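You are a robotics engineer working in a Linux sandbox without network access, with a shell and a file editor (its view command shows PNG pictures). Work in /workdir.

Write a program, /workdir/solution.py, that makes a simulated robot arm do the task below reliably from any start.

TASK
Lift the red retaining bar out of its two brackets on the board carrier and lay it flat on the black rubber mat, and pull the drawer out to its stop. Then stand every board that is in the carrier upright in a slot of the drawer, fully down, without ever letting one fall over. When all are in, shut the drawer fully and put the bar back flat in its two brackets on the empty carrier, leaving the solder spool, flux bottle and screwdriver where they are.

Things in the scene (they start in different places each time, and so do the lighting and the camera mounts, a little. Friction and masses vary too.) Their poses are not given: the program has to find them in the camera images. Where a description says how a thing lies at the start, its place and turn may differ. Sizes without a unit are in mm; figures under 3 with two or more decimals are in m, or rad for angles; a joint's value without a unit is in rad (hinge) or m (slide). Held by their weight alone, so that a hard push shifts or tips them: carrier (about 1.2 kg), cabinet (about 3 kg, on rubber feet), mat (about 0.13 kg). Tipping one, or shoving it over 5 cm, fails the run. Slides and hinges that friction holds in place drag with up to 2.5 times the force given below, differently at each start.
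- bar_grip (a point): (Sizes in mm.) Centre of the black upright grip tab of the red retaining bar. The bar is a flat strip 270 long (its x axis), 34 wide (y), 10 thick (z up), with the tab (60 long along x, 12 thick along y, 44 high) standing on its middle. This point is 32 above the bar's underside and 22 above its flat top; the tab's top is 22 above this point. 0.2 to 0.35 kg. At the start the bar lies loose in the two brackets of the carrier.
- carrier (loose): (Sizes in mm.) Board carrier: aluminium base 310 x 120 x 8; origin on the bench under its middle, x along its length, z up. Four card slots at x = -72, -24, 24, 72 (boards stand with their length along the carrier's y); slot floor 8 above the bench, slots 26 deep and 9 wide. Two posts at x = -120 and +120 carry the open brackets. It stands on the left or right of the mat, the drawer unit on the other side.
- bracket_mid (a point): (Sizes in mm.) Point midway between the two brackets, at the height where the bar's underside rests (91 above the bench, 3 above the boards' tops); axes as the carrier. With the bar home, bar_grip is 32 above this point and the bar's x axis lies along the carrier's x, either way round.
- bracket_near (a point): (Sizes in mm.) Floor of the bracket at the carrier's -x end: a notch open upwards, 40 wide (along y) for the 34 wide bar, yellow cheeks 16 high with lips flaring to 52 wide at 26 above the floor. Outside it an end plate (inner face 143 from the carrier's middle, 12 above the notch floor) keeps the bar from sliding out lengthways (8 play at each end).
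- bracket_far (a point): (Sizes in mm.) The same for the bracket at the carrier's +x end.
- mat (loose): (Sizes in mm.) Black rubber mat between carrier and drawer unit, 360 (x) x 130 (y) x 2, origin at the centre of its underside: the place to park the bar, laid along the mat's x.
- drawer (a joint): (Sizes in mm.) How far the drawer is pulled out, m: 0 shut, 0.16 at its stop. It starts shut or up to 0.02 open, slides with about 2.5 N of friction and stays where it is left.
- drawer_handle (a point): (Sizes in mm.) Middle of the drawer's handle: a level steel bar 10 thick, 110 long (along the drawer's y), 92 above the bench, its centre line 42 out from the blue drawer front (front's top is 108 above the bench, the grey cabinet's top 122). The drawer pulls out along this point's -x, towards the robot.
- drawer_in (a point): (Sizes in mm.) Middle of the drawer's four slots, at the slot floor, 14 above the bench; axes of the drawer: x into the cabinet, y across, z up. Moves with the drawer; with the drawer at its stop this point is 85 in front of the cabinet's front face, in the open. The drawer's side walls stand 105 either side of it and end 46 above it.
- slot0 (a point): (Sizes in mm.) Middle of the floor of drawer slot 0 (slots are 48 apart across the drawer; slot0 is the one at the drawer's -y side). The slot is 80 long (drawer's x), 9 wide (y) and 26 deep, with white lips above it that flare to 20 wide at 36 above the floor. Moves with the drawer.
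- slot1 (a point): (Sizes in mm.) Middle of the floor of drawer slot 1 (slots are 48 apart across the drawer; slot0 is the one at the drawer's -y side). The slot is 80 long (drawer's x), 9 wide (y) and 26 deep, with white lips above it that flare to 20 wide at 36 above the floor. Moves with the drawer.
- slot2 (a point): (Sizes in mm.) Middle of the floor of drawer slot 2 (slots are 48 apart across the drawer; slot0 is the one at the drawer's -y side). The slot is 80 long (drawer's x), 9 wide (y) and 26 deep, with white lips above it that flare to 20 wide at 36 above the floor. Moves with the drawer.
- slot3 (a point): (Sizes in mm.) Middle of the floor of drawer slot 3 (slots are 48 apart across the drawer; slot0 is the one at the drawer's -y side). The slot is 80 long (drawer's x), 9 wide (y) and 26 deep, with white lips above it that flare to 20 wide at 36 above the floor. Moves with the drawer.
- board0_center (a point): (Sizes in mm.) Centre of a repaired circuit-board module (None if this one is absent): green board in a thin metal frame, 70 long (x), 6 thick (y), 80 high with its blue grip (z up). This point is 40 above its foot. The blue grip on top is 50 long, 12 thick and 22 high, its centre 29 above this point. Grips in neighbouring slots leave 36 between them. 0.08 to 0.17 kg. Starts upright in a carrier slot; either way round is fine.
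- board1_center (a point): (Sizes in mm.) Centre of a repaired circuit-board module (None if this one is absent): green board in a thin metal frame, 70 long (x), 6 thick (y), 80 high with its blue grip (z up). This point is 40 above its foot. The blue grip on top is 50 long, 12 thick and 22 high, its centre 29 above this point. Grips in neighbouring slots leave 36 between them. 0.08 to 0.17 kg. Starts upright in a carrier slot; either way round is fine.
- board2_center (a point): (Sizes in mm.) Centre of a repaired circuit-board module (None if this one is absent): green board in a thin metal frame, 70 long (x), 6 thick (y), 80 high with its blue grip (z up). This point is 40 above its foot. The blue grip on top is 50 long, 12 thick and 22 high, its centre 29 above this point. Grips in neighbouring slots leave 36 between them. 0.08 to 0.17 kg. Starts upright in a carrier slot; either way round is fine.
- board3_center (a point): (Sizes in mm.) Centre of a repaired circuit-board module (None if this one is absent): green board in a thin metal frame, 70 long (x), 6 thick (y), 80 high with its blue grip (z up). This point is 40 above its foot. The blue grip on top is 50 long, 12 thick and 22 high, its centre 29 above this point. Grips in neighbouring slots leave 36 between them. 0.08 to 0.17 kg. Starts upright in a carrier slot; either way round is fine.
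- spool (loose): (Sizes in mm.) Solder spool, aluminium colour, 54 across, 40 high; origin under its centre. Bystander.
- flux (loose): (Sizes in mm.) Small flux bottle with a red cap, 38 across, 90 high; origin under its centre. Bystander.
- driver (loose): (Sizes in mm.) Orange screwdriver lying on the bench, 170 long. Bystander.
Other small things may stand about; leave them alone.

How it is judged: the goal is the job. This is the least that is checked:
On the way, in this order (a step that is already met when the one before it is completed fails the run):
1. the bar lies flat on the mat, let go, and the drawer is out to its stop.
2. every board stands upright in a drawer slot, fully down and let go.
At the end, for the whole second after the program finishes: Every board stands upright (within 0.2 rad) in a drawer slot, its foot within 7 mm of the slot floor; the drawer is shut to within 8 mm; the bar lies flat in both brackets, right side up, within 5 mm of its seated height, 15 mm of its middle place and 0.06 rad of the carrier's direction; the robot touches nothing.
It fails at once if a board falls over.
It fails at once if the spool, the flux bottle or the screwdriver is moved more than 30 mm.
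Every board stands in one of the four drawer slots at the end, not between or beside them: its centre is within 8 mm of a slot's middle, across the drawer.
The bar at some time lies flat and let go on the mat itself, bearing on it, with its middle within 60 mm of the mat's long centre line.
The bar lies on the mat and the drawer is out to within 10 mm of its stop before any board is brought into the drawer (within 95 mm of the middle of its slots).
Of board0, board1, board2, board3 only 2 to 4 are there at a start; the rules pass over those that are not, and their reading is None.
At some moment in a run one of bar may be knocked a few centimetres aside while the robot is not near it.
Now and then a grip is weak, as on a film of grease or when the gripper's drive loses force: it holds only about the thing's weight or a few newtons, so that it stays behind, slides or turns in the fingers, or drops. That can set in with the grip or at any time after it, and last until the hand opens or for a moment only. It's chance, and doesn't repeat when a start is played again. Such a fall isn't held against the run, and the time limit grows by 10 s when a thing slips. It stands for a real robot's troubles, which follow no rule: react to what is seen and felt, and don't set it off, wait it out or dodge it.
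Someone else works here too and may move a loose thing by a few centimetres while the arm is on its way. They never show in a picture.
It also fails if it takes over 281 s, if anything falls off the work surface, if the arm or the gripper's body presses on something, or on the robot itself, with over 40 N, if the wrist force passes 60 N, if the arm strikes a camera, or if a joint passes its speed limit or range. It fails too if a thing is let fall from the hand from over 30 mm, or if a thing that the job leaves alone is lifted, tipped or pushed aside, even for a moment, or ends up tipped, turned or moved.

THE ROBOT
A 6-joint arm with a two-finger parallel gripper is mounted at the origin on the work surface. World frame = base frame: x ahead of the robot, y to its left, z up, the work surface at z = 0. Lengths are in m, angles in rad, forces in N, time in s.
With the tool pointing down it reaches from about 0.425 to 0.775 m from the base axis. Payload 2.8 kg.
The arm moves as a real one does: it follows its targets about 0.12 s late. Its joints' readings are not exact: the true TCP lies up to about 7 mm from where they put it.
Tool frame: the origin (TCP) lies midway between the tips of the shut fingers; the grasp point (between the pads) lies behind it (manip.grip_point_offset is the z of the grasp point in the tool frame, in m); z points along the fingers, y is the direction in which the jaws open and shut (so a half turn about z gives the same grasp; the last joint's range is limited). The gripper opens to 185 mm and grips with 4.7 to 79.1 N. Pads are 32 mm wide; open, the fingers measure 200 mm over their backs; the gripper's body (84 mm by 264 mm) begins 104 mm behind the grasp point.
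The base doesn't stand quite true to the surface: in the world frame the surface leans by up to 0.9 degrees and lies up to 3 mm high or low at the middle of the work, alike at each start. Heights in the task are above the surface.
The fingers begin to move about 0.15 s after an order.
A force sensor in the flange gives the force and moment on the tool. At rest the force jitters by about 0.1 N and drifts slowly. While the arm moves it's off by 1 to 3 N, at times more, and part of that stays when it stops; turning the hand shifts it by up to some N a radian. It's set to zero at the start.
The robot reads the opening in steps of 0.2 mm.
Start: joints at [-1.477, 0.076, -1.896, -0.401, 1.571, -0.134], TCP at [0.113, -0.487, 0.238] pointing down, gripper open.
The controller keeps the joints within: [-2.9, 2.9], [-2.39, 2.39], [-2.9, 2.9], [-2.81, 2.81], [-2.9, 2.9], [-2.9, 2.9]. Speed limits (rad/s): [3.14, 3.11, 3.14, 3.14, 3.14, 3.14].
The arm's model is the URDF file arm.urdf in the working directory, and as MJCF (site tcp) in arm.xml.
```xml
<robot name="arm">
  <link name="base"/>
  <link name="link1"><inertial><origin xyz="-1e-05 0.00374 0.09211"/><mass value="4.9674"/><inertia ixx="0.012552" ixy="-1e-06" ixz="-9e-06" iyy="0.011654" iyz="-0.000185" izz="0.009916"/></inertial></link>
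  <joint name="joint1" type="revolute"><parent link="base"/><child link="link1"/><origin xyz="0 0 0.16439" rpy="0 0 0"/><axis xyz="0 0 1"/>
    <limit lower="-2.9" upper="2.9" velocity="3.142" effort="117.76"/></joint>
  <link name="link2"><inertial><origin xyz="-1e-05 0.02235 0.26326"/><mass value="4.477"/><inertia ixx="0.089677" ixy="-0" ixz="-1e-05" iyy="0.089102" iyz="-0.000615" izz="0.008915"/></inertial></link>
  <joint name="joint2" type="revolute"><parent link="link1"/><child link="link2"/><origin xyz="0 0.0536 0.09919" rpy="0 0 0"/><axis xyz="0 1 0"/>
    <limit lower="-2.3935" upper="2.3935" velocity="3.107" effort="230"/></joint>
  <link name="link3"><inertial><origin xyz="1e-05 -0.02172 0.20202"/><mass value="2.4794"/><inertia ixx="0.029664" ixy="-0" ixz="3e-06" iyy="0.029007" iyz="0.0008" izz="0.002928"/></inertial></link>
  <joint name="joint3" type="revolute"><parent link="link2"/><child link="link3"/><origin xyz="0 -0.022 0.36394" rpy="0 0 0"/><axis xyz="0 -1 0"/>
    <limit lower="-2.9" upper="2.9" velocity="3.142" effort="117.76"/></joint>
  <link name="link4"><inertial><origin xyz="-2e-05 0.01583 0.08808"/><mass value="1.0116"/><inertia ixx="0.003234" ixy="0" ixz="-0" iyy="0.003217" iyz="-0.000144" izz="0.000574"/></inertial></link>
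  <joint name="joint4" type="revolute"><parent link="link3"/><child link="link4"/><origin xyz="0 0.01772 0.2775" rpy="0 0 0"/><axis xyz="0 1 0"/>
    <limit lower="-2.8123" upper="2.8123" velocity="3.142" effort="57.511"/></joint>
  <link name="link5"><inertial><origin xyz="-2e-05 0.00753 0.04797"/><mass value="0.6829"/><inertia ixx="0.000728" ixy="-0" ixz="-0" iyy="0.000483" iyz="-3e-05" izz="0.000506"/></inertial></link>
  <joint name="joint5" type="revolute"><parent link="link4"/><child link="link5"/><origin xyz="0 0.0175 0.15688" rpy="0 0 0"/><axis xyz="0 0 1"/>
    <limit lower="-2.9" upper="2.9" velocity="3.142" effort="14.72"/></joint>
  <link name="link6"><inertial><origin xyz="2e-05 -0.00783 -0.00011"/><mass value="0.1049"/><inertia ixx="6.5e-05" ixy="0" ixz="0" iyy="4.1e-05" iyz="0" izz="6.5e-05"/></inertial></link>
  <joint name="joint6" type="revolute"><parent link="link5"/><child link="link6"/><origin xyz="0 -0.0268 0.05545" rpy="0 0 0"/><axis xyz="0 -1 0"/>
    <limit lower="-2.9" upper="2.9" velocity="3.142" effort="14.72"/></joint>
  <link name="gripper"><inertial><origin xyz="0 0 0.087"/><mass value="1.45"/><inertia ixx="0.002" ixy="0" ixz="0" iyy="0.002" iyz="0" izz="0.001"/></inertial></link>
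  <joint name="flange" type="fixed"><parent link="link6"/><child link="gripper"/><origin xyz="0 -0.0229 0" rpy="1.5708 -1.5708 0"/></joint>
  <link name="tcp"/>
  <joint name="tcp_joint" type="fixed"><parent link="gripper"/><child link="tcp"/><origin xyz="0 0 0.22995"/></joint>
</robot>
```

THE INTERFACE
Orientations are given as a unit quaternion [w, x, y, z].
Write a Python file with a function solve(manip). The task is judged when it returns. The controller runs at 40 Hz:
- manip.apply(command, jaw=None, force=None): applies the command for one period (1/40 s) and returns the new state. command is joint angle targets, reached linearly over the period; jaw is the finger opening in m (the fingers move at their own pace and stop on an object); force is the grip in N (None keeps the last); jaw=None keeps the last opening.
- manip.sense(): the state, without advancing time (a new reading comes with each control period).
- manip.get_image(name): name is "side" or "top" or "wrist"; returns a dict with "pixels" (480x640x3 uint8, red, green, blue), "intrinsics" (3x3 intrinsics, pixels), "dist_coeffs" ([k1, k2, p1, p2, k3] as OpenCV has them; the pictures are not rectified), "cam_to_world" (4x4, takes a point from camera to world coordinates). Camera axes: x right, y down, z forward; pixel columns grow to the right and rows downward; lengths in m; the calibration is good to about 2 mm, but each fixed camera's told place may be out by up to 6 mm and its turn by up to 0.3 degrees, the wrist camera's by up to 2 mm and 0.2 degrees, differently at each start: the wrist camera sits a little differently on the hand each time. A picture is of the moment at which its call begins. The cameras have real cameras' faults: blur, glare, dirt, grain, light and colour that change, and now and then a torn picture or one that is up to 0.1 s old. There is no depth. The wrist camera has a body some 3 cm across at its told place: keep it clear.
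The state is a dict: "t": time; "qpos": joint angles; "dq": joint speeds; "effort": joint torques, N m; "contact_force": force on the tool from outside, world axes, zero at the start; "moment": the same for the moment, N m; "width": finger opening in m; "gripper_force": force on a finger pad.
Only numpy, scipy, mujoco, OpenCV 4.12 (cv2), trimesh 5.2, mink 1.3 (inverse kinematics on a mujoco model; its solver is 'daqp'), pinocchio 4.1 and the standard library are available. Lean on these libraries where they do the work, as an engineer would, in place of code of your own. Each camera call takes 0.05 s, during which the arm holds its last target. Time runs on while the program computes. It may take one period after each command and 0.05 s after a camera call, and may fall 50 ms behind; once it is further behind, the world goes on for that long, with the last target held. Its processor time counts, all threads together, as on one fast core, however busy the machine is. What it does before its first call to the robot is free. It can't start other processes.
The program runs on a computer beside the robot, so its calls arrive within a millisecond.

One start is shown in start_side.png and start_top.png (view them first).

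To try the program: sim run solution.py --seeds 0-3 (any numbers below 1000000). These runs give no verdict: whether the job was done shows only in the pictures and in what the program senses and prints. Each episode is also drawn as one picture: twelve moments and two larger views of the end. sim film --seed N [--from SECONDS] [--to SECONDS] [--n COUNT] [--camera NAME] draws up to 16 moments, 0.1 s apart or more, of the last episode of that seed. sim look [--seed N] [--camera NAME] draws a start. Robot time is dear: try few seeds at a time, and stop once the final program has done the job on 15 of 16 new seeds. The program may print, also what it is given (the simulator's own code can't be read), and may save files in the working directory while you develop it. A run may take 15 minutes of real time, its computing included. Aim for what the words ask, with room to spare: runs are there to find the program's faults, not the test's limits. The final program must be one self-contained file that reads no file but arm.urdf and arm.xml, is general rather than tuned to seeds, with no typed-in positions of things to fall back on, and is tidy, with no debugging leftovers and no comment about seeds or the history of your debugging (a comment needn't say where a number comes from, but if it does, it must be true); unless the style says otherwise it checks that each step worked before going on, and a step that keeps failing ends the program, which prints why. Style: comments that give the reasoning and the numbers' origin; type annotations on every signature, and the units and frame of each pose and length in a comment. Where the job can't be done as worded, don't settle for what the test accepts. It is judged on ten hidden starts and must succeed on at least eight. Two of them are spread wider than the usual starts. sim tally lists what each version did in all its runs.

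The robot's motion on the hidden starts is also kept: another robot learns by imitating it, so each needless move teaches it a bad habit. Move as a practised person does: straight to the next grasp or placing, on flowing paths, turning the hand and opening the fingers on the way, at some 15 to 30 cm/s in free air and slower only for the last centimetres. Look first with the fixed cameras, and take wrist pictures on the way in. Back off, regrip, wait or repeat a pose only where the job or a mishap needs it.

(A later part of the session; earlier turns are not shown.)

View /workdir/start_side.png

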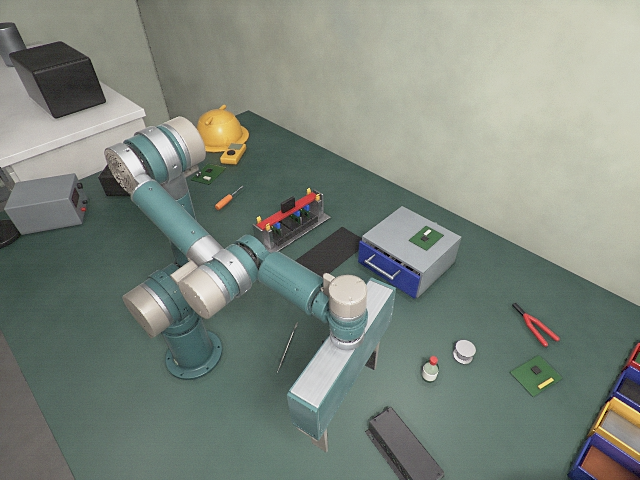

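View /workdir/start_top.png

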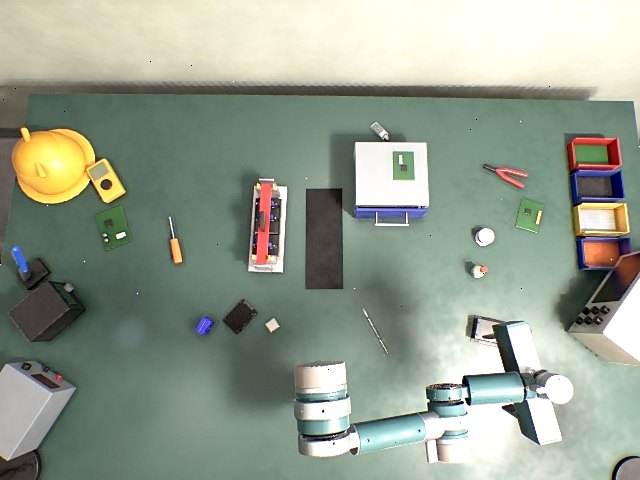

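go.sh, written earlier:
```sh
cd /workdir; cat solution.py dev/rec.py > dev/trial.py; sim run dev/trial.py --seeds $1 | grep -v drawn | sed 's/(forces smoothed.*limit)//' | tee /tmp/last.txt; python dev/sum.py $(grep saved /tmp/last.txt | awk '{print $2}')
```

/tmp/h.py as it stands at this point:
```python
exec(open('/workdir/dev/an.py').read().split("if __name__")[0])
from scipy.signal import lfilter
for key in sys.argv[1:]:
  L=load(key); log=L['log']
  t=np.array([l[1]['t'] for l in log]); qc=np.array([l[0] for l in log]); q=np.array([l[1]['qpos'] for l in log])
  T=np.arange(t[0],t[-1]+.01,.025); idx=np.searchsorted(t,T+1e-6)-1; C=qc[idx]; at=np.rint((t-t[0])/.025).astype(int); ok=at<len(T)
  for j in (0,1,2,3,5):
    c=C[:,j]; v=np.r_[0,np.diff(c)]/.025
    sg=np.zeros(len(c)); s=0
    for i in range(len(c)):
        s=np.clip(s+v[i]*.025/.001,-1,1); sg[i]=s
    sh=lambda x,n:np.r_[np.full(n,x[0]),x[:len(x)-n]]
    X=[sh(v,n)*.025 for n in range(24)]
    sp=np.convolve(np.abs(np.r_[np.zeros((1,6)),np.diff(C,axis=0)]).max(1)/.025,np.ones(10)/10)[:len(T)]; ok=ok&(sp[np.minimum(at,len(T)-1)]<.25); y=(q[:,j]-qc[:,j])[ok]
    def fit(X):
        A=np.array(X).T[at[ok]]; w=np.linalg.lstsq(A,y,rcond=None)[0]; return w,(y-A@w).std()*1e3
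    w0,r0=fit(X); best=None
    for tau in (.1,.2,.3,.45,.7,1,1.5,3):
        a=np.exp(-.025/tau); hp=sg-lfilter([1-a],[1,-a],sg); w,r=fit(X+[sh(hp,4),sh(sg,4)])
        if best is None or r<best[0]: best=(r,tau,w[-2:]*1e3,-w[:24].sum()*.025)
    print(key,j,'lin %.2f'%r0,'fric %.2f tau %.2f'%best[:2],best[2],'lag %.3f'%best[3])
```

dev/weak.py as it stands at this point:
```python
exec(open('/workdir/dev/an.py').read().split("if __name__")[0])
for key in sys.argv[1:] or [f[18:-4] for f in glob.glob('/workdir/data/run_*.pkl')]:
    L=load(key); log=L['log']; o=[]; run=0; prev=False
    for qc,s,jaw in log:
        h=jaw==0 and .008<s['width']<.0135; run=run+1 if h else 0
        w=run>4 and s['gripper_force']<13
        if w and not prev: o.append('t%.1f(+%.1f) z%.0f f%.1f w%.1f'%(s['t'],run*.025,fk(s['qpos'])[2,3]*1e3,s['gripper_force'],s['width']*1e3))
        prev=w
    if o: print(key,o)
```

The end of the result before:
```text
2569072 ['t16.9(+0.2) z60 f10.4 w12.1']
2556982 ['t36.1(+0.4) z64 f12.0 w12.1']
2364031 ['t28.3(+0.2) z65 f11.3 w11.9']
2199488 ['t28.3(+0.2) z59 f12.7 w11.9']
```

```bash
cd /workdir && ls /tmp/bash_jobs.*/ | wc -l; grep -rh "upsets" /tmp/bash_jobs.*/ 2>/dev/null | sed 's/.*upsets/upsets/' | cut -c1-200 | sort | uniq | head -40; bash dev/go.sh 102
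```

```text
1
seed 102: ran (61.92 s, 0.07 s of it while the program computed)
  peaks : {'wrist_N': 14.17, 'joint_speed': 0.56}; upsets: ['mat was moved 26 mm at 3.0 s']
  printed:
    Done: 4 boards stored, drawer shut, bar back in its brackets.
    saved 2287247
1 run
2287247 L1.6 lat0.2 e2.8 fz22 | L-1.7 lat0.1 e1.5 fz10 | L0.6 lat0.1 e1.4 fz7 | L3.9 lat0.1 e1.9 fz12 | L1.1 lat0.7 e2.2 fz7 | L2.1 lat0.2 e2.4 fz8 skew 0.8
    minsup {'BAR': 0.92, 'BOARD': 0.79, 'CARRIER': 0.76, 'DRAWER': 0.67, 'MAT': 0.96} blue 1.0 40.0 looks [2, 2, 2, 2, 2, 2, 3, 2, 2, 2, 2, 2, 2, 2]
```

```bash
cd /workdir && python dev/an.py 2287247 r | grep -B1 INHAND | cut -c1-120; python dev/an.py 2287247 t 3.3 4.8 1 | cut -c1-120;  python dev/an.py 2287247 t 40.6 42.2 2
```

```text
  4.08 #3 z111 in_hand BAR  568.9 -167.6   78.7 -0.0548 s0.93
  4.08    INHAND    0.1    0.5  -32.1  0.0012 s0.93
  4.55 #4 z121 in_hand BAR  568.1 -167.3   89.2 -0.0544 s0.97
  4.55    INHAND    0.2    0.4  -32.1  0.0016 s0.97
--
 16.75 #13 z 60 in_hand BOAR  496.5 -164.2   -3.7 -1.6324 s1.00
 16.75    INHAND   -0.7    1.0  -63.5  0.0000 s1.00
 17.23 #14 z 70 in_hand BOAR  495.6 -163.8    6.9 -1.6324 s1.00
 17.23    INHAND   -0.7    0.9  -63.4  0.0000 s1.00
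--
 25.00 #20 z 61 in_hand BOAR  541.3 -167.0   -2.0 -1.6325 s0.93
 25.00    INHAND   -1.2   -0.2  -63.0 -0.0000 s0.93
 25.48 #21 z 71 in_hand BOAR  540.4 -166.6    7.5 -1.6326 s0.93
 25.48    INHAND   -1.2   -0.1  -63.9 -0.0000 s0.93
--
 33.60 #28 z 61 in_hand BOAR  588.2 -172.0   -2.0 -1.6334 s0.94
 33.60    INHAND   -0.5   -0.1  -62.8  0.0000 s0.94
 34.08 #29 z 71 in_hand BOAR  587.3 -171.6    8.5 -1.6336 s0.94
 34.08    INHAND   -0.5   -0.1  -62.6  0.0000 s0.94
--
 42.23 #35 z 61 in_hand BOAR  635.2 -173.3   -2.0 -1.6353 s0.93
 42.23    INHAND   -0.6   -0.1  -63.3 -0.0000 s0.93
 42.70 #36 z 72 in_hand BOAR  634.5 -173.0    8.1 -1.6354 s0.94
 42.70    INHAND   -0.6   -0.0  -63.6 -0.0000 s0.94
--
 55.98 #45 z 22 in_hand BAR  640.8   12.8   -6.7 -0.2684 s0.96
 55.98    INHAND    0.3   -0.4  -29.2  0.0011 s0.96
 56.45 #46 z 33 in_hand BAR  640.1   12.7    3.8 -0.2680 s0.92
 56.45    INHAND    0.3   -0.4  -29.3  0.0015 s0.92
3.300 [ 570.1 -167.   132.1] [ -1.8  -1.  -10.7] [-0.   0.   0.7] w 38.0 f 0.0
3.325 [ 569.9 -167.1  129.9] [ -1.6  -0.9 -10.3] [-0.   0.1  0.1] w 38.0 f 0.0
3.350 [ 569.7 -167.2  127.8] [-1.4 -0.7 -9.8] [-0.   0.1  0.5] w 38.0 f 0.0
3.375 [ 569.5 -167.3  125.7] [-1.2 -0.6 -9.3] [-0.   0.   0.2] w 38.0 f 0.0
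3.400 [ 569.3 -167.4  123.7] [-1.  -0.5 -8.7] [-0.  0. -0.] w 38.0 f 0.0
3.425 [ 569.1 -167.5  121.7] [-0.8 -0.5 -7.9] [ 0.  -0.   0.2] w 38.0 f 0.0
3.450 [ 569.  -167.5  119.8] [-0.6 -0.4 -7. ] [-0.   0.  -0.1] w 38.0 f 0.0
3.475 [ 568.8 -167.6  118.1] [-0.4 -0.4 -6. ] [-0.  0. -0.] w 38.0 f 0.0
3.500 [ 568.7 -167.6  116.4] [-0.3 -0.3 -5. ] [-0. -0. -0.] w 38.0 f 0.0
3.525 [ 568.5 -167.6  114.9] [-0.1 -0.3 -3.9] [ 0.   0.  -0.6] w 38.0 f 0.0
3.550 [ 568.4 -167.7  113.6] [ 0.  -0.3 -2.8] [-0.   0.1 -0.4] w 38.0 f 0.0
3.575 [ 568.3 -167.7  112.5] [ 0.2 -0.3 -1.9] [ 0.  -0.  -0.1] w 38.0 f 0.0
3.600 [ 568.2 -167.7  111.7] [ 0.3 -0.2 -1.1] [-0.   0.  -0.4] w 38.0 f 0.0
3.625 [ 568.2 -167.7  111.1] [ 0.3 -0.2 -0.5] [0. 0. 0.] w 38.0 f 0.0
3.650 [ 568.2 -167.8  110.7] [ 0.3 -0.2 -0.1] [ 0.1  0.1 -0.5] w 38.0 f 0.0
3.675 [ 568.3 -167.8  110.6] [ 0.2 -0.1  0. ] [-0.   0.   0.2] w 38.0 f 0.0
3.700 [ 568.4 -167.9  110.6] [ 0.2 -0.1  0.1] [-0.   0.1  0.4] w 38.0 f 0.0
3.725 [ 568.5 -167.9  110.6] [ 0.1 -0.   0. ] [0.  0.1 0.3] w 38.0 f 0.0
3.750 [ 568.6 -168.   110.7] [-0.   0.  -0.1] [0.1 0.  0.6] w 38.0 f 0.0
3.775 [ 568.6 -168.   110.8] [-0.1  0.1 -0.1] [0.1 0.  0.4] w 38.0 f 0.0
3.800 [ 568.7 -168.   110.8] [-0.1  0.1 -0.1] [-0.   0.1  0.4] w 38.0 f 0.0
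3.825 [ 568.7 -168.   110.8] [-0.1  0.1 -0.1] [-0.   0.   0.5] w 36.6 f 0.0
3.850 [ 568.7 -168.   110.8] [-0.1  0.1 -0.1] [ 0.  -0.   0.5] w 34.0 f 0.0
3.875 [ 568.7 -168.   110.8] [-0.1  0.1 -0.1] [0.  0.1 0.4] w 30.4 f 0.0
3.900 [ 568.7 -168.   110.8] [-0.1  0.1 -0.1] [0.1 0.  0.3] w 26.3 f 0.0
3.925 [ 568.7 -168.   110.8] [-0.1  0.1 -0.1] [0.1 0.1 0.4] w 22.1 f 0.0
3.950 [ 568.7 -168.   110.8] [-0.1  0.1 -0.1] [0.  0.  0.4] w 17.7 f 0.0
3.975 [ 568.7 -168.   110.8] [-0.1  0.1 -0.1] [-0.   0.   0.4] w 13.1 f 0.1
4.000 [ 568.7 -168.   110.9] [-0.1  0.1 -0.1] [-0.3 -0.4  1.7] w 11.9 f 25.0
4.025 [ 568.7 -168.   110.9] [-0.1  0.1 -0.1] [-0.4  0.5  1.3] w 11.9 f 25.0
4.050 [ 568.7 -168.   110.9] [-0.1  0.1 -0.1] [-0.7  0.2  1.7] w 11.9 f 25.0
4.075 [ 568.7 -168.   110.9] [-0.1  0.1 -0.1] [-0.6  0.3  1.5] w 11.9 f 25.0
4.150 [ 568.8 -168.   110.9] [-0.1  0.1  0.1] [-0.6  0.3  1.5] w 11.9 f 25.0
4.175 [ 568.7 -168.   110.9] [-0.1  0.1  0.5] [-0.6  0.3  1.7] w 11.9 f 25.0
4.200 [ 568.7 -168.   110.9] [0.1 0.  1.6] [-0.6  0.2  1.9] w 11.9 f 25.0
4.225 [ 568.7 -168.   110.9] [ 1.5 -0.6  3.6] [-0.6  0.2  1.5] w 11.9 f 25.0
4.250 [ 568.7 -168.   110.9] [ 1.5 -0.6  4.1] [-0.6  0.3  1.7] w 11.9 f 25.0
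4.275 [ 568.7 -168.   110.9] [ 1.5 -0.6  4.8] [-0.6  0.3  1.8] w 11.9 f 25.0
4.300 [ 568.7 -168.   110.9] [ 1.4 -0.5  5.7] [ 1.  -0.4  2.7] w 11.9 f 25.0
4.325 [ 568.6 -168.   110.9] [ 1.5 -0.6  6.7] [ 1.4 -0.2  2.1] w 11.9 f 25.0
4.350 [ 568.2 -167.8  110.9] [ 1.8 -0.7  8. ] [ 1.3 -0.1 -1. ] w 11.9 f 25.0
4.375 [ 567.8 -167.6  111.1] [ 2.1 -0.9  9.2] [ 1. -0. -2.] w 11.9 f 25.0
4.400 [ 567.5 -167.5  111.6] [ 2.4 -1.  10.3] [-0.2  0.  -3. ] w 11.9 f 25.0
4.425 [ 567.2 -167.4  112.4] [ 2.7 -1.1 11.1] [-0.2  0.1 -3.8] w 11.9 f 25.0
4.450 [ 567.1 -167.3  113.5] [ 2.7 -1.1 11.6] [-0.1  0.1 -4.4] w 11.9 f 25.0
4.475 [ 567.1 -167.4  115.1] [ 2.6 -1.1 11.7] [-0.1  0.1 -3.7] w 11.9 f 25.0
4.500 [ 567.4 -167.4  116.9] [ 2.3 -1.  11.6] [-0.1  0.  -3.9] w 11.9 f 25.0
4.525 [ 567.7 -167.6  119. ] [ 2.  -0.8 11.1] [-0.   0.  -3.7] w 11.9 f 25.0
4.550 [ 568.  -167.7  121.3] [ 1.6 -0.7 12.4] [-0.   0.1 -3. ] w 11.9 f 25.0
4.625 [ 568.8 -168.1  128.2] [ 0.7 -0.3  9.5] [-0.2  0.2 -2.9] w 11.9 f 25.0
4.650 [ 569.2 -168.2  130.5] [ 0.3 -0.1  9.6] [ 0.3 -0.1 -2.8] w 11.9 f 25.0
4.675 [ 569.4 -168.3  132.4] [ 0.1 -0.  10.3] [ 0.2 -0.1 -3.3] w 11.9 f 25.0
4.700 [ 569.3 -168.2  134.3] [ 0.2  0.1 11.5] [ 0.1  0.  -4.3] w 11.9 f 25.0
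4.725 [ 569.  -168.2  136.3] [ 0.5  0.3 13.2] [-0.   0.1 -4.1] w 11.9 f 25.0
4.750 [ 568.8 -168.1  138.4] [ 0.9  0.9 15.1] [-0.   0.  -4.4] w 11.9 f 25.0
4.775 [ 568.6 -168.   140.9] [ 1.3  1.5 17.2] [-0.1  0.1 -4.8] w 11.9 f 25.0
4.800 [ 568.4 -167.9  143.7] [ 1.9  2.4 19.2] [ 0.   0.1 -5. ] w 11.9 f 25.0
40.600 [ 628.1 -131.3  184.1] [  6.5 -30.3  -9.3] [-0.1 -0.2 -0.1] w 38.0 f 0.0
40.650 [ 631.6 -143.9  182.2] [  4.6 -24.8 -12.5] [ 0.2 -0.4  1.3] w 38.0 f 0.0
40.700 [ 633.9 -154.4  178.6] [  0.9 -17.2 -18. ] [-0.  -0.5  1.4] w 38.0 f 0.0
40.750 [ 635.3 -162.3  173.5] [ -0.1 -11.1 -23.3] [ 0.1 -0.7  2.2] w 38.0 f 0.0
40.850 [ 637.4 -170.4  160.5] [ -2.1  -3.1 -21.4] [-0.1 -0.4 -0.2] w 38.0 f 0.0
40.900 [ 637.9 -171.6  154. ] [ -2.7  -1.9 -22.3] [ 0.  -0.1  1.4] w 38.0 f 0.0
41.000 [ 638.1 -171.8  138.6] [ -3.1  -1.7 -21.7] [ 0.2 -0.2  0.6] w 38.0 f 0.0
41.050 [ 637.3 -171.5  130.9] [ -2.5  -2.  -21.4] [-0.3  0.1 -0.1] w 38.0 f 0.0
41.100 [ 637.7 -171.6  124.1] [ -2.9  -1.9 -21.6] [-0.1 -0.1  1.1] w 38.0 f 0.0
41.150 [ 637.7 -171.6  116.9] [ -3.   -2.  -20.8] [-0.   0.   0.9] w 38.0 f 0.0
41.200 [ 637.5 -171.5  109.5] [ -2.8  -2.1 -18.9] [-0.1 -0.  -0.2] w 38.0 f 0.0
41.250 [ 637.2 -171.4  102.6] [ -2.5  -2.3 -16.5] [-0.1  0.   0. ] w 38.0 f 0.0
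41.300 [ 637.  -171.3   96.6] [ -2.2  -2.4 -14.3] [-0.1  0.   0.2] w 38.0 f 0.0
41.350 [ 637.  -171.3   91.5] [ -2.2  -2.4 -12.8] [-0.1  0.   0.2] w 38.0 f 0.0
41.400 [ 637.  -171.6   87. ] [ -2.1  -2.2 -11.7] [-0.  0. -0.] w 38.0 f 0.0
41.450 [ 636.8 -171.9   82.7] [ -1.9  -1.8 -10.9] [-0.1  0.1 -0.1] w 38.0 f 0.0
41.500 [ 636.5 -172.3   78.7] [ -1.6  -1.4 -10.2] [-0.1  0.   0.3] w 38.0 f 0.0
41.550 [ 636.2 -172.7   74.7] [-1.3 -1.1 -9.2] [-0.  -0.1  0.5] w 38.0 f 0.0
41.600 [ 635.9 -173.    70.9] [-0.9 -0.8 -7.6] [-0.1 -0.1  0.2] w 38.0 f 0.0
41.650 [ 635.5 -173.2   67.4] [-0.5 -0.5 -5.5] [-0.1 -0.1  0.1] w 38.0 f 0.0
41.700 [ 635.2 -173.4   64.5] [-0.2 -0.4 -3.2] [-0.1 -0.  -0.3] w 38.0 f 0.0
41.750 [ 634.9 -173.5   62.4] [ 0.1 -0.3 -1.4] [-0.1 -0.  -0.3] w 38.0 f 0.0
41.800 [ 634.9 -173.6   61.4] [ 0.2 -0.2 -0.3] [-0.1 -0.   0.1] w 38.0 f 0.0
41.850 [ 635.  -173.7   61.1] [ 0.1 -0.1 -0. ] [-0.1 -0.   0.2] w 38.0 f 0.0
41.900 [ 635.2 -173.8   61.2] [-0.   0.  -0.1] [ 0.  -0.   0.3] w 38.0 f 0.0
41.950 [ 635.2 -173.9   61.3] [-0.1  0.1 -0.2] [-0.1 -0.1  0.5] w 38.0 f 0.0
42.000 [ 635.2 -173.9   61.3] [-0.1  0.1 -0.2] [-0.   0.   0.4] w 34.0 f 0.0
42.050 [ 635.2 -173.9   61.3] [-0.   0.1 -0.1] [ 0.  -0.   0.5] w 26.3 f 0.0
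42.100 [ 635.2 -173.9   61.3] [-0.   0.1 -0.1] [-0.  -0.   0.4] w 17.7 f 0.0
42.150 [ 635.2 -173.9   61.3] [-0.1  0.1 -0.2] [-0.1  0.1  0.7] w 11.9 f 20.0
42.200 [ 635.2 -173.9   61.3] [-0.   0.1 -0.1] [-0.  -0.   1.5] w 11.9 f 20.0
```

```bash
cd /workdir && sim run solution.py --seeds 104-109 | sed 's/(forces smoothed.*limit)//' | tee dev/final2.txt
```

```text
seed 104: ran (65.71 s, 0.13 s of it while the program computed)
  peaks : {'wrist_N': 19.24, 'joint_speed': 0.6}; upsets: ['bar knocked at 29.8 s']
  printed:
    Done: 4 boards stored, drawer shut, bar back in its brackets.
seed 105: ran (56.09 s, 0.09 s of it while the program computed)
  peaks : {'wrist_N': 19.09, 'joint_speed': 0.58}; upsets: ['mat was moved 29 mm at 5.9 s', 'bar knocked at 47.3 s']
  printed:
    Done: 3 boards stored, drawer shut, bar back in its brackets.
seed 106: ran (57.85 s, 0.12 s of it while the program computed)
  peaks : {'wrist_N': 11.83, 'joint_speed': 0.59}
  printed:
    Done: 3 boards stored, drawer shut, bar back in its brackets.
seed 107: ran (44.44 s, 0.12 s of it while the program computed)
  peaks : {'wrist_N': 29.75, 'joint_speed': 0.61}; upsets: ['bar knocked at 18.9 s']
  printed:
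    Done: 2 boards stored, drawer shut, bar back in its brackets.
seed 108: ran (58.62 s, 0.22 s of it while the program computed)
  peaks : {'wrist_N': 13.47, 'joint_speed': 0.46}; upsets: ['mat was moved 27 mm at 5.3 s', 'bar knocked at 35.5 s']
  printed:
    Done: 3 boards stored, drawer shut, bar back in its brackets.
seed 109: ran (48.13 s)
  peaks : {'wrist_N': 14.85, 'joint_speed': 0.58}
  printed:
    Done: 2 boards stored, drawer shut, bar back in its brackets.
seed 104 drawn, picture: /workdir/pics/film_60_104.png
seed 105 drawn, picture: /workdir/pics/film_60_105.png
seed 106 drawn, picture: /workdir/pics/film_60_106.png
seed 107 drawn, picture: /workdir/pics/film_60_107.png
seed 108 drawn, picture: /workdir/pics/film_60_108.png
seed 109 drawn, picture: /workdir/pics/film_60_109.png
6 run
```

```bash
cd /workdir && sim run solution.py --seeds 110-115 | sed 's/(forces smoothed.*limit)//' | tee dev/final3.txt
```

```text
seed 110: ran (11.01 s, 0.21 s of it while the program computed)
  peaks : {'wrist_N': 41.05, 'joint_speed': 0.25}
  printed:
    At 9.6 s, trying to park the bar: the hand ran into something.
    At 9.6 s, trying to park the bar: the hand ran into something.
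    At 9.7 s, trying to park the bar: the hand ran into something.
    At 9.7 s, trying to park the bar: the hand ran into something.
    At 9.7 s, trying to park the bar: the hand ran into something.
    Giving up: could not park the bar in 5 tries; at the last, the hand ran into something.
seed 111: ran (45.57 s, 0.42 s of it while the program computed)
  peaks : {'wrist_N': 17.89, 'joint_speed': 0.54}; upsets: ['bar knocked at 24.4 s']
  printed:
    Done: 2 boards stored, drawer shut, bar back in its brackets.
seed 112: ran (73.96 s, 0.26 s of it while the program computed)
  peaks : {'wrist_N': 38.17, 'joint_speed': 0.59}; upsets: ['bar knocked at 33.0 s']
  printed:
    At 4.0 s the grip is weak; gripping anew.
    The drawer's end was not felt; looking at the gap.
    Done: 4 boards stored, drawer shut, bar back in its brackets.
seed 113: ran (58.91 s, 0.41 s of it while the program computed)
  peaks : {'wrist_N': 20.92, 'joint_speed': 0.58}
  printed:
    Done: 3 boards stored, drawer shut, bar back in its brackets.
seed 114: ran (47.67 s, 0.14 s of it while the program computed)
  peaks : {'wrist_N': 32.13, 'joint_speed': 0.53}
  printed:
    Done: 2 boards stored, drawer shut, bar back in its brackets.
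seed 115: ran (10.02 s, 0.37 s of it while the program computed)
  peaks : {'wrist_N': 38.09, 'joint_speed': 0.26}
  printed:
    At 8.6 s, trying to park the bar: the hand ran into something.
    At 8.6 s, trying to park the bar: the hand ran into something.
    At 8.7 s, trying to park the bar: the hand ran into something.
    At 8.7 s, trying to park the bar: the hand ran into something.
    At 8.7 s, trying to park the bar: the hand ran into something.
    Giving up: could not park the bar in 5 tries; at the last, the hand ran into something.
seed 110 drawn, picture: /workdir/pics/film_66_110.png
seed 111 drawn, picture: /workdir/pics/film_66_111.png
seed 112 drawn, picture: /workdir/pics/film_66_112.png
seed 113 drawn, picture: /workdir/pics/film_66_113.png
seed 114 drawn, picture: /workdir/pics/film_66_114.png
seed 115 drawn, picture: /workdir/pics/film_66_115.png
6 run
```

View /workdir/pics/film_66_110.png

View /workdir/pics/film_66_115.png

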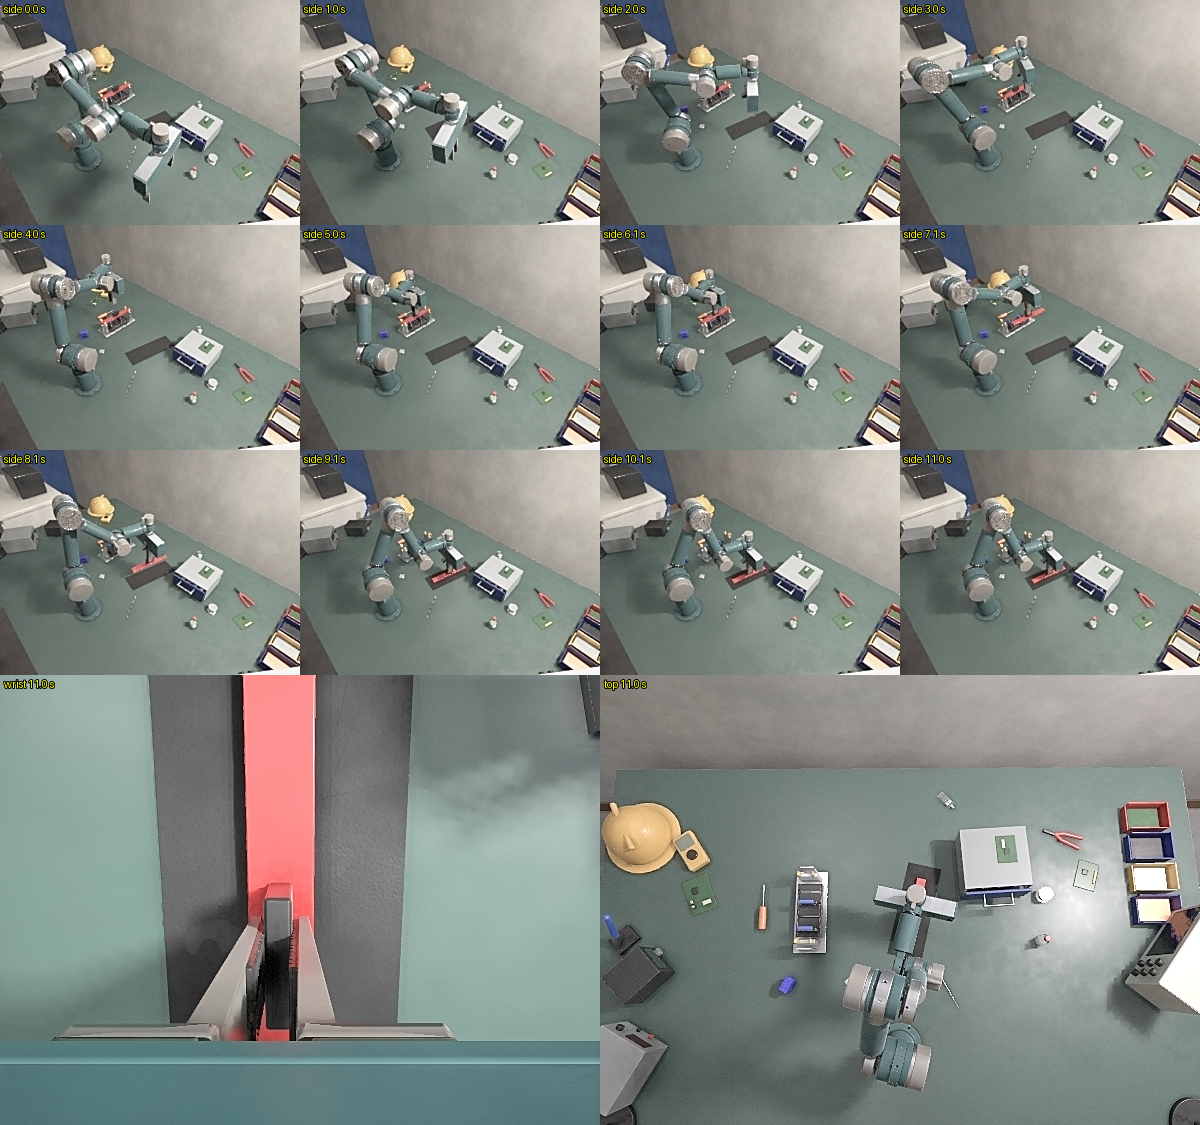

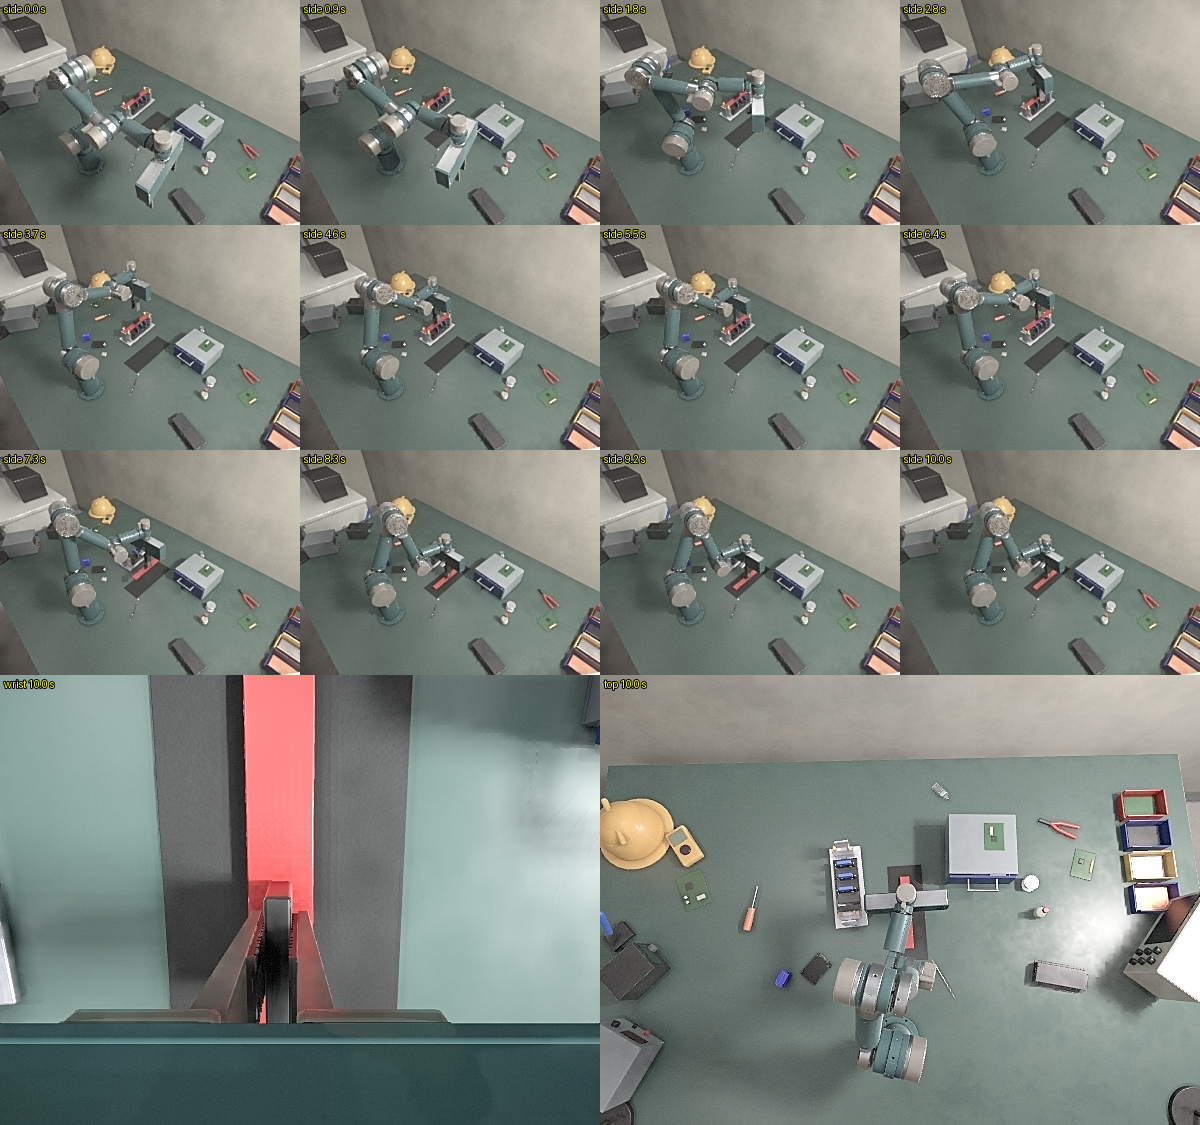

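```bash
cd /workdir && bash dev/go.sh 110,115 2>&1 | tail -32
```

```text
seed 110: ran (51.53 s)
  peaks : {'wrist_N': 35.25, 'joint_speed': 0.58}; upsets: ['bar knocked at 40.9 s']
  printed:
    Done: 2 boards stored, drawer shut, bar back in its brackets.
    saved 2328383
seed 115: ran (9.65 s)
  peaks : {'wrist_N': 36.67, 'joint_speed': 0.27}
  printed:
    At 8.2 s, trying to park the bar: the hand ran into something.
    At 8.3 s, trying to park the bar: the hand ran into something.
    At 8.3 s, trying to park the bar: the hand ran into something.
    At 8.3 s, trying to park the bar: the hand ran into something.
    At 8.3 s, trying to park the bar: the hand ran into something.
    Giving up: could not park the bar in 5 tries; at the last, the hand ran into something.
    saved 2203756
2 run
2328383 L-3.6 lat0.2 e5.8 fz37 | L0.1 lat0.2 e0.9 fz8 | L2.5 lat0.1 e2.1 fz9 | L2.0 lat0.2 e0.4 fz10 skew 0.1
    minsup {'BAR': 0.84, 'BOARD': 0.89, 'CARRIER': 0.83, 'DRAWER': 0.62, 'MAT': 0.77} blue 1.0 58.0 looks [2, 2, 2, 2, 3, 2, 2, 2, 2, 2]
2203756  skew 0.0
    minsup {'BAR': 0.96, 'CARRIER': 0.86, 'DRAWER': 0.97, 'MAT': 1.0} blue -2.0 74.0 looks [2, 2]
```

```bash
cd /workdir && python dev/an.py 2203756 r; python dev/an.py 2203756 t 7.3 8.4 1; python dev/an.py 2328383 r 0 11; python dev/an.py 2328383 t 8.6 10.0 1
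```

```bash
cd /workdir && cat > dev/touch.py <<'E'
exec(open('/workdir/dev/an.py').read().split("if __name__")[0])
for f in sorted(glob.glob('/workdir/data/run_*.pkl')) if len(sys.argv)<2 else ['/workdir/data/run_%s.pkl'%k for k in sys.argv[1:]]:
    try: L=pickle.load(open(f,'rb'))
    except Exception: continue
    log=L['log']; t=np.array([l[1]['t'] for l in log]); Z=np.array([fk(l[1]['qpos'])[2,3] for l in log])*1e3; F=np.array([l[1]['contact_force'][2] for l in log])
    o=[]; last=None
    for e in L['ev']:
        if e[0]=='approach': last=e[3]
        if e[0]=='lower':
            k=np.flatnonzero((t>e[1]+.2)&(t<=e[2]+.25)); 
            if len(k)<6: continue
            j=k[(F[k]-np.median(F[k])>3).argmax()]
            o.append('z%5.1f v%3.0f F%3.0f'%(Z[j]-last[2]*1e3,(Z[j-3]-Z[j-1])/.05,F[k].max()-np.median(F[k])))
    print(f[-11:-4],' | '.join(o))
E
python dev/touch.py
```

```text
  0.03 #0 z238 attempt BAR  549.4  172.3   90.9  0.1002 s0.98 | MAT  450.7  -47.5    0.3  0.0434 s1.00 | DRAW  637.3 -319.2   -2.6 -0.0253 s0.97 sl-10.2 | CARR  552.5  174.0   -0.8  0.0975 s0.96
  3.27 #1 z240 approach CARR  551.2  176.1   -2.7  0.1019 s0.86 | BAR  548.5  174.6   87.1  0.1029 s0.96 [-7, 78, 74, 75]
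  3.45 #2 z215 approach CARR  551.2  175.9   -3.3  0.0964 s0.86 | BAR  548.3  174.6   86.7  0.0996 s0.98 [-2, 80, 77, 77]
  4.88 #3 z116 in_hand BAR  548.5  174.7   86.4  0.1019 s1.00
  4.88    INHAND    0.4    0.1  -29.5  0.0023 s1.00
  5.35 #4 z127 in_hand BAR  548.0  174.7   97.4  0.1001 s1.00
  5.35    INHAND    0.4    0.1  -29.3  0.0006 s1.00
  6.70 #5 z171 approach MAT  450.5  -43.6   -4.0  0.0406 s1.00
  6.88 #6 z143 approach MAT  450.5  -43.7   -4.3  0.0445 s1.00
7.300 [454.1 -46.   79.1] [ -3.9   1.6 -21.4] [ 0.1 -0.1 -2.4] w 11.9 f 25.0
7.325 [454.1 -45.9  75.4] [ -3.9   1.7 -21.2] [ 0.1 -0.  -3.3] w 11.9 f 25.0
7.350 [454.2 -45.7  71.6] [ -4.    1.7 -20.9] [ 0.1 -0.1 -3.1] w 11.9 f 25.0
7.375 [454.2 -45.6  67.8] [ -4.    1.7 -20.4] [ 0.2 -0.1 -2.5] w 11.9 f 25.0
7.400 [454.2 -45.4  64.1] [ -4.    1.6 -19.6] [ 0.2 -0.  -1.4] w 11.9 f 25.0
7.425 [454.1 -45.3  60.4] [ -3.9   1.6 -18.5] [ 0.2 -0.  -1.4] w 11.9 f 25.0
7.450 [454.  -45.1  56.8] [ -3.8   1.5 -17.2] [ 0.2 -0.  -2. ] w 11.9 f 25.0
7.475 [453.8 -44.9  53.4] [ -3.6   1.4 -15.6] [ 0.2 -0.  -3. ] w 11.9 f 25.0
7.500 [453.6 -44.8  50.1] [ -3.4   1.2 -13.9] [ 0.2 -0.1 -2.8] w 11.9 f 25.0
7.525 [453.4 -44.6  47.1] [ -3.2   1.1 -12.1] [ 0.1  0.  -2. ] w 11.9 f 25.0
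7.550 [453.2 -44.5  44.5] [ -3.    1.  -10.4] [ 0.1 -0.  -2.6] w 11.9 f 25.0
7.575 [453.  -44.4  42.2] [-2.8  0.9 -8.8] [ 0.1 -0.  -2.3] w 11.9 f 25.0
7.600 [452.9 -44.3  40.2] [-2.7  0.8 -7.4] [ 0.1  0.  -2. ] w 11.9 f 25.0
7.625 [452.9 -44.3  38.7] [-2.6  0.7 -6.4] [ 0.1 -0.1 -2.7] w 11.9 f 25.0
7.650 [452.9 -44.3  37.5] [-2.6  0.7 -5.6] [ 0.2 -0.1 -2.6] w 11.9 f 25.0
7.675 [452.9 -44.3  36.6] [-2.7  0.7 -5.1] [ 0.2 -0.1 -2.5] w 11.9 f 25.0
7.700 [452.9 -44.2  35.9] [-2.7  0.7 -4.8] [ 0.2 -0.1 -2.8] w 11.9 f 25.0
7.725 [452.9 -44.2  35.3] [-2.6  0.7 -4.5] [ 0.1 -0.1 -2.3] w 11.9 f 25.0
7.750 [452.8 -44.2  34.7] [-2.5  0.6 -4.3] [ 0.1 -0.  -2. ] w 11.9 f 25.0
7.775 [452.6 -44.2  34.2] [-2.4  0.6 -4.1] [ 0.2 -0.1 -1.9] w 11.9 f 25.0
7.800 [452.5 -44.1  33.7] [-2.2  0.6 -4. ] [ 0.1 -0.1 -2.3] w 11.9 f 25.0
7.825 [452.3 -44.1  33.2] [-2.1  0.5 -3.9] [ 0.1 -0.  -1.7] w 11.9 f 25.0
7.850 [452.2 -44.   32.7] [-1.9  0.5 -3.8] [ 0.1 -0.  -2.1] w 11.9 f 25.0
7.875 [452.  -44.   32.1] [-1.7  0.4 -3.6] [ 0.1 -0.1 -1.9] w 11.9 f 25.0
7.900 [451.8 -44.   31.6] [-1.6  0.4 -3.5] [ 0.2 -0.  -1.9] w 11.9 f 25.0
7.925 [451.7 -43.9  31.1] [-1.4  0.3 -3.3] [ 0.2 -0.1 -1.8] w 11.9 f 25.0
7.950 [451.5 -43.9  30.6] [-1.3  0.3 -3.1] [ 0.2 -0.1 -2.1] w 11.9 f 25.0
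7.975 [451.4 -43.9  30. ] [-1.1  0.3 -3. ] [ 0.2 -0.  -1.8] w 11.9 f 25.0
8.000 [451.2 -43.8  29.5] [-1.   0.2 -2.8] [ 0.2 -0.  -1.6] w 11.9 f 25.0
8.025 [451.1 -43.8  29. ] [-0.9  0.2 -2.6] [ 0.2 -0.2 -2.1] w 11.9 f 25.0
8.050 [451.  -43.8  28.5] [-0.7  0.1 -2.5] [ 0.2 -0.1 -2.3] w 11.9 f 25.0
8.075 [450.9 -43.7  28. ] [-0.6  0.1 -2.4] [ 0.2 -0.1 -2.1] w 11.9 f 25.0
8.100 [450.8 -43.7  27.5] [-0.5  0.1 -2.3] [ 0.2 -0.2 -2. ] w 11.9 f 25.0
8.125 [450.8 -43.7  27. ] [-0.5  0.1 -2.2] [ 0.2 -0.1 -1.8] w 11.9 f 25.0
8.150 [450.7 -43.7  26.6] [-0.4  0.1 -2.1] [ 0.2 -0.1 -2. ] w 11.9 f 25.0
8.175 [450.6 -43.7  26.1] [-0.3  0.  -2. ] [ 0.2 -0.1 -2.2] w 11.9 f 25.0
8.200 [450.6 -43.6  25.7] [-0.3  0.  -2. ] [ 0.1 -0.1 -2.2] w 11.9 f 25.0
8.225 [450.5 -43.6  25.2] [-0.3  0.  -1.9] [ 0.2 -0.1 -2.3] w 11.9 f 25.0
8.250 [450.6 -43.8  25. ] [-0.3  0.1 -2.1] [-14.2   0.5  21.8] w 11.9 f 25.0
8.275 [450.7 -44.   24.9] [ 2.4 -0.4  1.9] [-18.9   1.   29.1] w 11.9 f 25.1
8.300 [450.7 -44.1  24.8] [ 2.5 -0.7  1.4] [-20.    1.   34.2] w 12.1 f 25.2
8.325 [450.7 -44.1  24.8] [ 2.6 -0.9  1.1] [-18.3   1.   30.6] w 12.1 f 25.1
8.350 [450.7 -44.1  24.8] [ 2.5 -0.9  1.1] [-18.5   0.9  30.6] w 12.1 f 25.1
  0.03 #0 z238 attempt BAR  472.2  330.0   90.8 -0.0006 s0.84 | MAT  472.9  -61.0   -0.3 -0.2277 s1.00 | DRAW  604.9 -350.4   -2.9  0.0647 s0.95 sl-3.4 | CARR  470.4  330.9   -0.8  0.0030 s0.94
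  3.80 #1 z237 approach CARR  479.1  332.7   -1.0  0.0019 s0.84 | BAR  481.5  332.0   89.7  0.0051 s0.98 [61, 0, 68, 1]
  3.98 #2 z215 approach CARR  479.4  332.7   -1.6 -0.0027 s0.83 | BAR  481.5  331.9   89.5  0.0010 s0.98 [58, 0, 68, 0]
  5.40 #3 z118 in_hand BAR  481.6  332.0   87.8  0.0011 s0.99
  5.40    INHAND    0.2    0.3  -29.8  0.0002 s0.99
  5.88 #4 z128 in_hand BAR  481.0  331.6   98.9  0.0019 s0.99
  5.88    INHAND    0.2    0.2  -29.3  0.0011 s0.99
  7.72 #5 z172 approach MAT  474.4  -54.6   -4.1 -0.2357 s1.00
  7.90 #6 z144 approach MAT  474.4  -54.5   -4.0 -0.2289 s1.00
  9.38    LOWER left -3.6
 10.18 #7 z 67 shown BAR  475.9  -54.7   -1.2 -0.2269 s1.00
8.600 [476.8 -57.8  43.6] [-2.4  3.5 -8.6] [-0.2 -0.4 -3.8] w 11.9 f 25.0
8.625 [476.7 -57.7  41.8] [-2.3  3.4 -7.4] [-0.3 -0.6 -3.9] w 11.9 f 25.0
8.650 [476.7 -57.6  40.4] [-2.3  3.3 -6.5] [-0.1 -0.6 -3.3] w 11.9 f 25.0
8.675 [476.7 -57.5  39.3] [-2.3  3.2 -5.8] [-0.1 -0.6 -3.1] w 11.9 f 25.0
8.700 [476.7 -57.3  38.4] [-2.3  3.  -5.2] [-0.1 -0.6 -2.6] w 11.9 f 25.0
8.725 [476.6 -57.1  37.6] [-2.3  2.8 -4.8] [-0.1 -0.6 -3.1] w 11.9 f 25.0
8.750 [476.5 -56.9  37. ] [-2.2  2.6 -4.5] [-0.1 -0.5 -2.7] w 11.9 f 25.0
8.775 [476.4 -56.7  36.4] [-2.   2.3 -4.3] [-0.3 -0.5 -2.8] w 11.9 f 25.0
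8.800 [476.3 -56.4  35.8] [-1.9  2.1 -4.1] [-0.2 -0.5 -2.9] w 11.9 f 25.0
8.825 [476.2 -56.2  35.3] [-1.8  1.9 -4. ] [-0.2 -0.6 -2.8] w 11.9 f 25.0
8.850 [476.1 -56.   34.8] [-1.7  1.7 -3.8] [-0.2 -0.5 -2.3] w 11.9 f 25.0
8.875 [475.9 -55.8  34.3] [-1.5  1.4 -3.7] [-0.3 -0.5 -3. ] w 11.9 f 25.0
8.900 [475.8 -55.6  33.7] [-1.4  1.3 -3.5] [-0.2 -0.4 -2.7] w 11.9 f 25.0
8.925 [475.7 -55.5  33.2] [-1.3  1.1 -3.4] [-0.1 -0.5 -2.7] w 11.9 f 25.0
8.950 [475.6 -55.3  32.7] [-1.2  0.9 -3.2] [-0.2 -0.5 -2.5] w 11.9 f 25.0
8.975 [475.4 -55.2  32.2] [-1.   0.8 -3.1] [-0.3 -0.5 -2.7] w 11.9 f 25.0
9.000 [475.3 -55.   31.6] [-0.9  0.7 -2.9] [-0.2 -0.6 -2.6] w 11.9 f 25.0
9.025 [475.2 -54.9  31.1] [-0.8  0.5 -2.7] [-0.1 -0.5 -2.8] w 11.9 f 25.0
9.050 [475.1 -54.8  30.6] [-0.7  0.4 -2.6] [-0.2 -0.5 -2.7] w 11.9 f 25.0
9.075 [475.  -54.7  30.1] [-0.6  0.4 -2.5] [-0.2 -0.6 -2.7] w 11.9 f 25.0
9.100 [474.9 -54.7  29.6] [-0.5  0.3 -2.3] [-0.2 -0.5 -2.6] w 11.9 f 25.0
9.125 [474.9 -54.6  29.1] [-0.5  0.2 -2.2] [-0.2 -0.5 -2.5] w 11.9 f 25.0
9.150 [474.8 -54.6  28.6] [-0.4  0.2 -2.1] [-0.2 -0.5 -2.6] w 11.9 f 25.0
9.175 [474.7 -54.5  28.2] [-0.3  0.1 -2.1] [-0.2 -0.6 -2.8] w 11.9 f 25.0
9.200 [474.7 -54.5  27.7] [-0.3  0.1 -2. ] [-0.2 -0.6 -2.6] w 11.9 f 25.0
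9.225 [474.7 -54.5  27.3] [-0.3  0.1 -1.9] [-0.2 -0.5 -2.4] w 11.9 f 25.0
9.250 [474.6 -54.4  26.9] [-0.2  0.  -1.9] [-0.2 -0.6 -2.6] w 11.9 f 25.0
9.275 [474.6 -54.4  26.5] [-0.2  0.  -1.9] [-0.2 -0.5 -2.8] w 11.9 f 25.0
9.300 [474.6 -54.4  26.1] [-0.2  0.  -1.8] [-0.1 -0.6 -2.6] w 11.9 f 25.0
9.325 [474.6 -54.4  25.7] [-0.1  0.  -1.8] [-0.2 -0.6 -2.3] w 11.9 f 25.0
9.350 [474.5 -54.4  25.3] [-0.1  0.  -1.8] [-0.1 -0.6 -1.7] w 11.9 f 25.0
9.375 [474.6 -54.4  25. ] [-0.2  0.  -1.8] [-1.6 -0.2  1.6] w 11.9 f 25.0
9.400 [474.7 -54.6  24.8] [ 2.4 -0.5  2.1] [-18.6   1.1  25.2] w 11.9 f 25.0
9.425 [474.7 -54.7  24.7] [ 2.3 -0.3  2.1] [-23.1   2.4  35. ] w 12.1 f 25.0
9.450 [474.7 -54.7  24.7] [ 2.2 -0.3  2. ] [-22.3   2.3  33.5] w 12.1 f 25.0
9.475 [474.7 -54.7  24.7] [ 2.1 -0.3  1.9] [-20.5   2.7  28.4] w 11.9 f 25.0
9.500 [474.8 -54.6  24.8] [ 1.9 -0.3  1.8] [-13.1   2.7  16.6] w 11.9 f 25.0
9.525 [474.8 -54.6  24.8] [ 1.8 -0.3  1.7] [-4.3  1.8  7.6] w 11.9 f 25.0
9.550 [474.7 -54.6  24.7] [ 1.8 -0.3  1.7] [-0.1 -0.7 -0. ] w 13.3 f 0.0
9.575 [474.6 -54.6  24.6] [ 1.8 -0.3  1.8] [ 0.1 -0.6  0.4] w 16.1 f 0.0
9.600 [474.5 -54.5  24.6] [ 1.9 -0.3  1.8] [-0.1 -0.6  0.5] w 19.5 f 0.0
9.625 [474.4 -54.5  24.4] [ 1.9 -0.4  1.9] [-0.1 -0.7  0.7] w 23.5 f 0.0
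9.650 [474.2 -54.4  24.3] [ 2.1 -0.4  1.9] [-0.1 -0.5  0.2] w 27.7 f 0.0
9.675 [474.  -54.4  24.2] [ 2.1 -0.4  2. ] [-0.3 -0.6  0.1] w 32.0 f 0.0
9.700 [474.  -54.4  24.1] [ 2.1 -0.4  2. ] [-0.1 -0.6  0.2] w 34.4 f 0.0
9.725 [474.1 -54.4  24.1] [ 1.9 -0.4  2.1] [-0.2 -0.6  0.3] w 35.8 f 0.0
9.750 [474.2 -54.5  24.2] [ 1.7 -0.3  2.3] [-0.1 -0.6  0.1] w 36.8 f 0.0
9.775 [474.4 -54.5  24.3] [ 1.6 -0.3  2.8] [-0.1 -0.6  0.3] w 37.2 f 0.0
9.800 [474.5 -54.5  24.4] [ 1.4 -0.2  3.7] [-0.1 -0.6 -0. ] w 37.6 f 0.0
9.825 [474.5 -54.5  24.6] [ 1.3 -0.2  5. ] [-0.1 -0.6  0.2] w 37.8 f 0.0
9.850 [474.4 -54.5  24.9] [ 1.3 -0.2  6.9] [-0.  -0.5 -0.1] w 37.8 f 0.0
9.875 [474.3 -54.5  25.4] [ 1.4 -0.2  9.1] [-0.  -0.5 -0.2] w 38.0 f 0.0
9.900 [474.1 -54.4  26.3] [ 1.6 -0.3 11.7] [-0.  -0.5 -0.6] w 38.0 f 0.0
9.925 [473.9 -54.4  27.5] [ 1.7 -0.3 14.4] [-0.1 -0.5 -1. ] w 38.0 f 0.0
9.950 [473.6 -54.3  29.3] [ 1.9 -0.4 16.9] [-0.1 -0.5 -1.7] w 38.0 f 0.0
9.975 [473.4 -54.3  31.6] [ 2.1 -0.4 19.3] [-0.1 -0.5 -2.1] w 38.0 f 0.0
10.000 [473.3 -54.2  34.5] [ 2.2 -0.4 21.2] [-0.1 -0.6 -2.3] w 38.0 f 0.0
```

```text
2156924 z -2.6 v 16 F 25 | z -2.1 v 17 F 25 | z  0.8 v 12 F 10 | z  1.6 v 16 F  9 | z -0.3 v 13 F  9 | z -1.9 v 15 F  9 | z  1.8 v 19 F  7
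Traceback (most recent call last):
  File "/workdir/dev/touch.py", line 13, in <module>
    o.append('z%5.1f v%3.0f F%3.0f'%(Z[j]-last[2]*1e3,(Z[j-3]-Z[j-1])/.05,F[k].max()-np.median(F[k])))
                                          ~~~~^^^
TypeError: 'NoneType' object is not subscriptable
```

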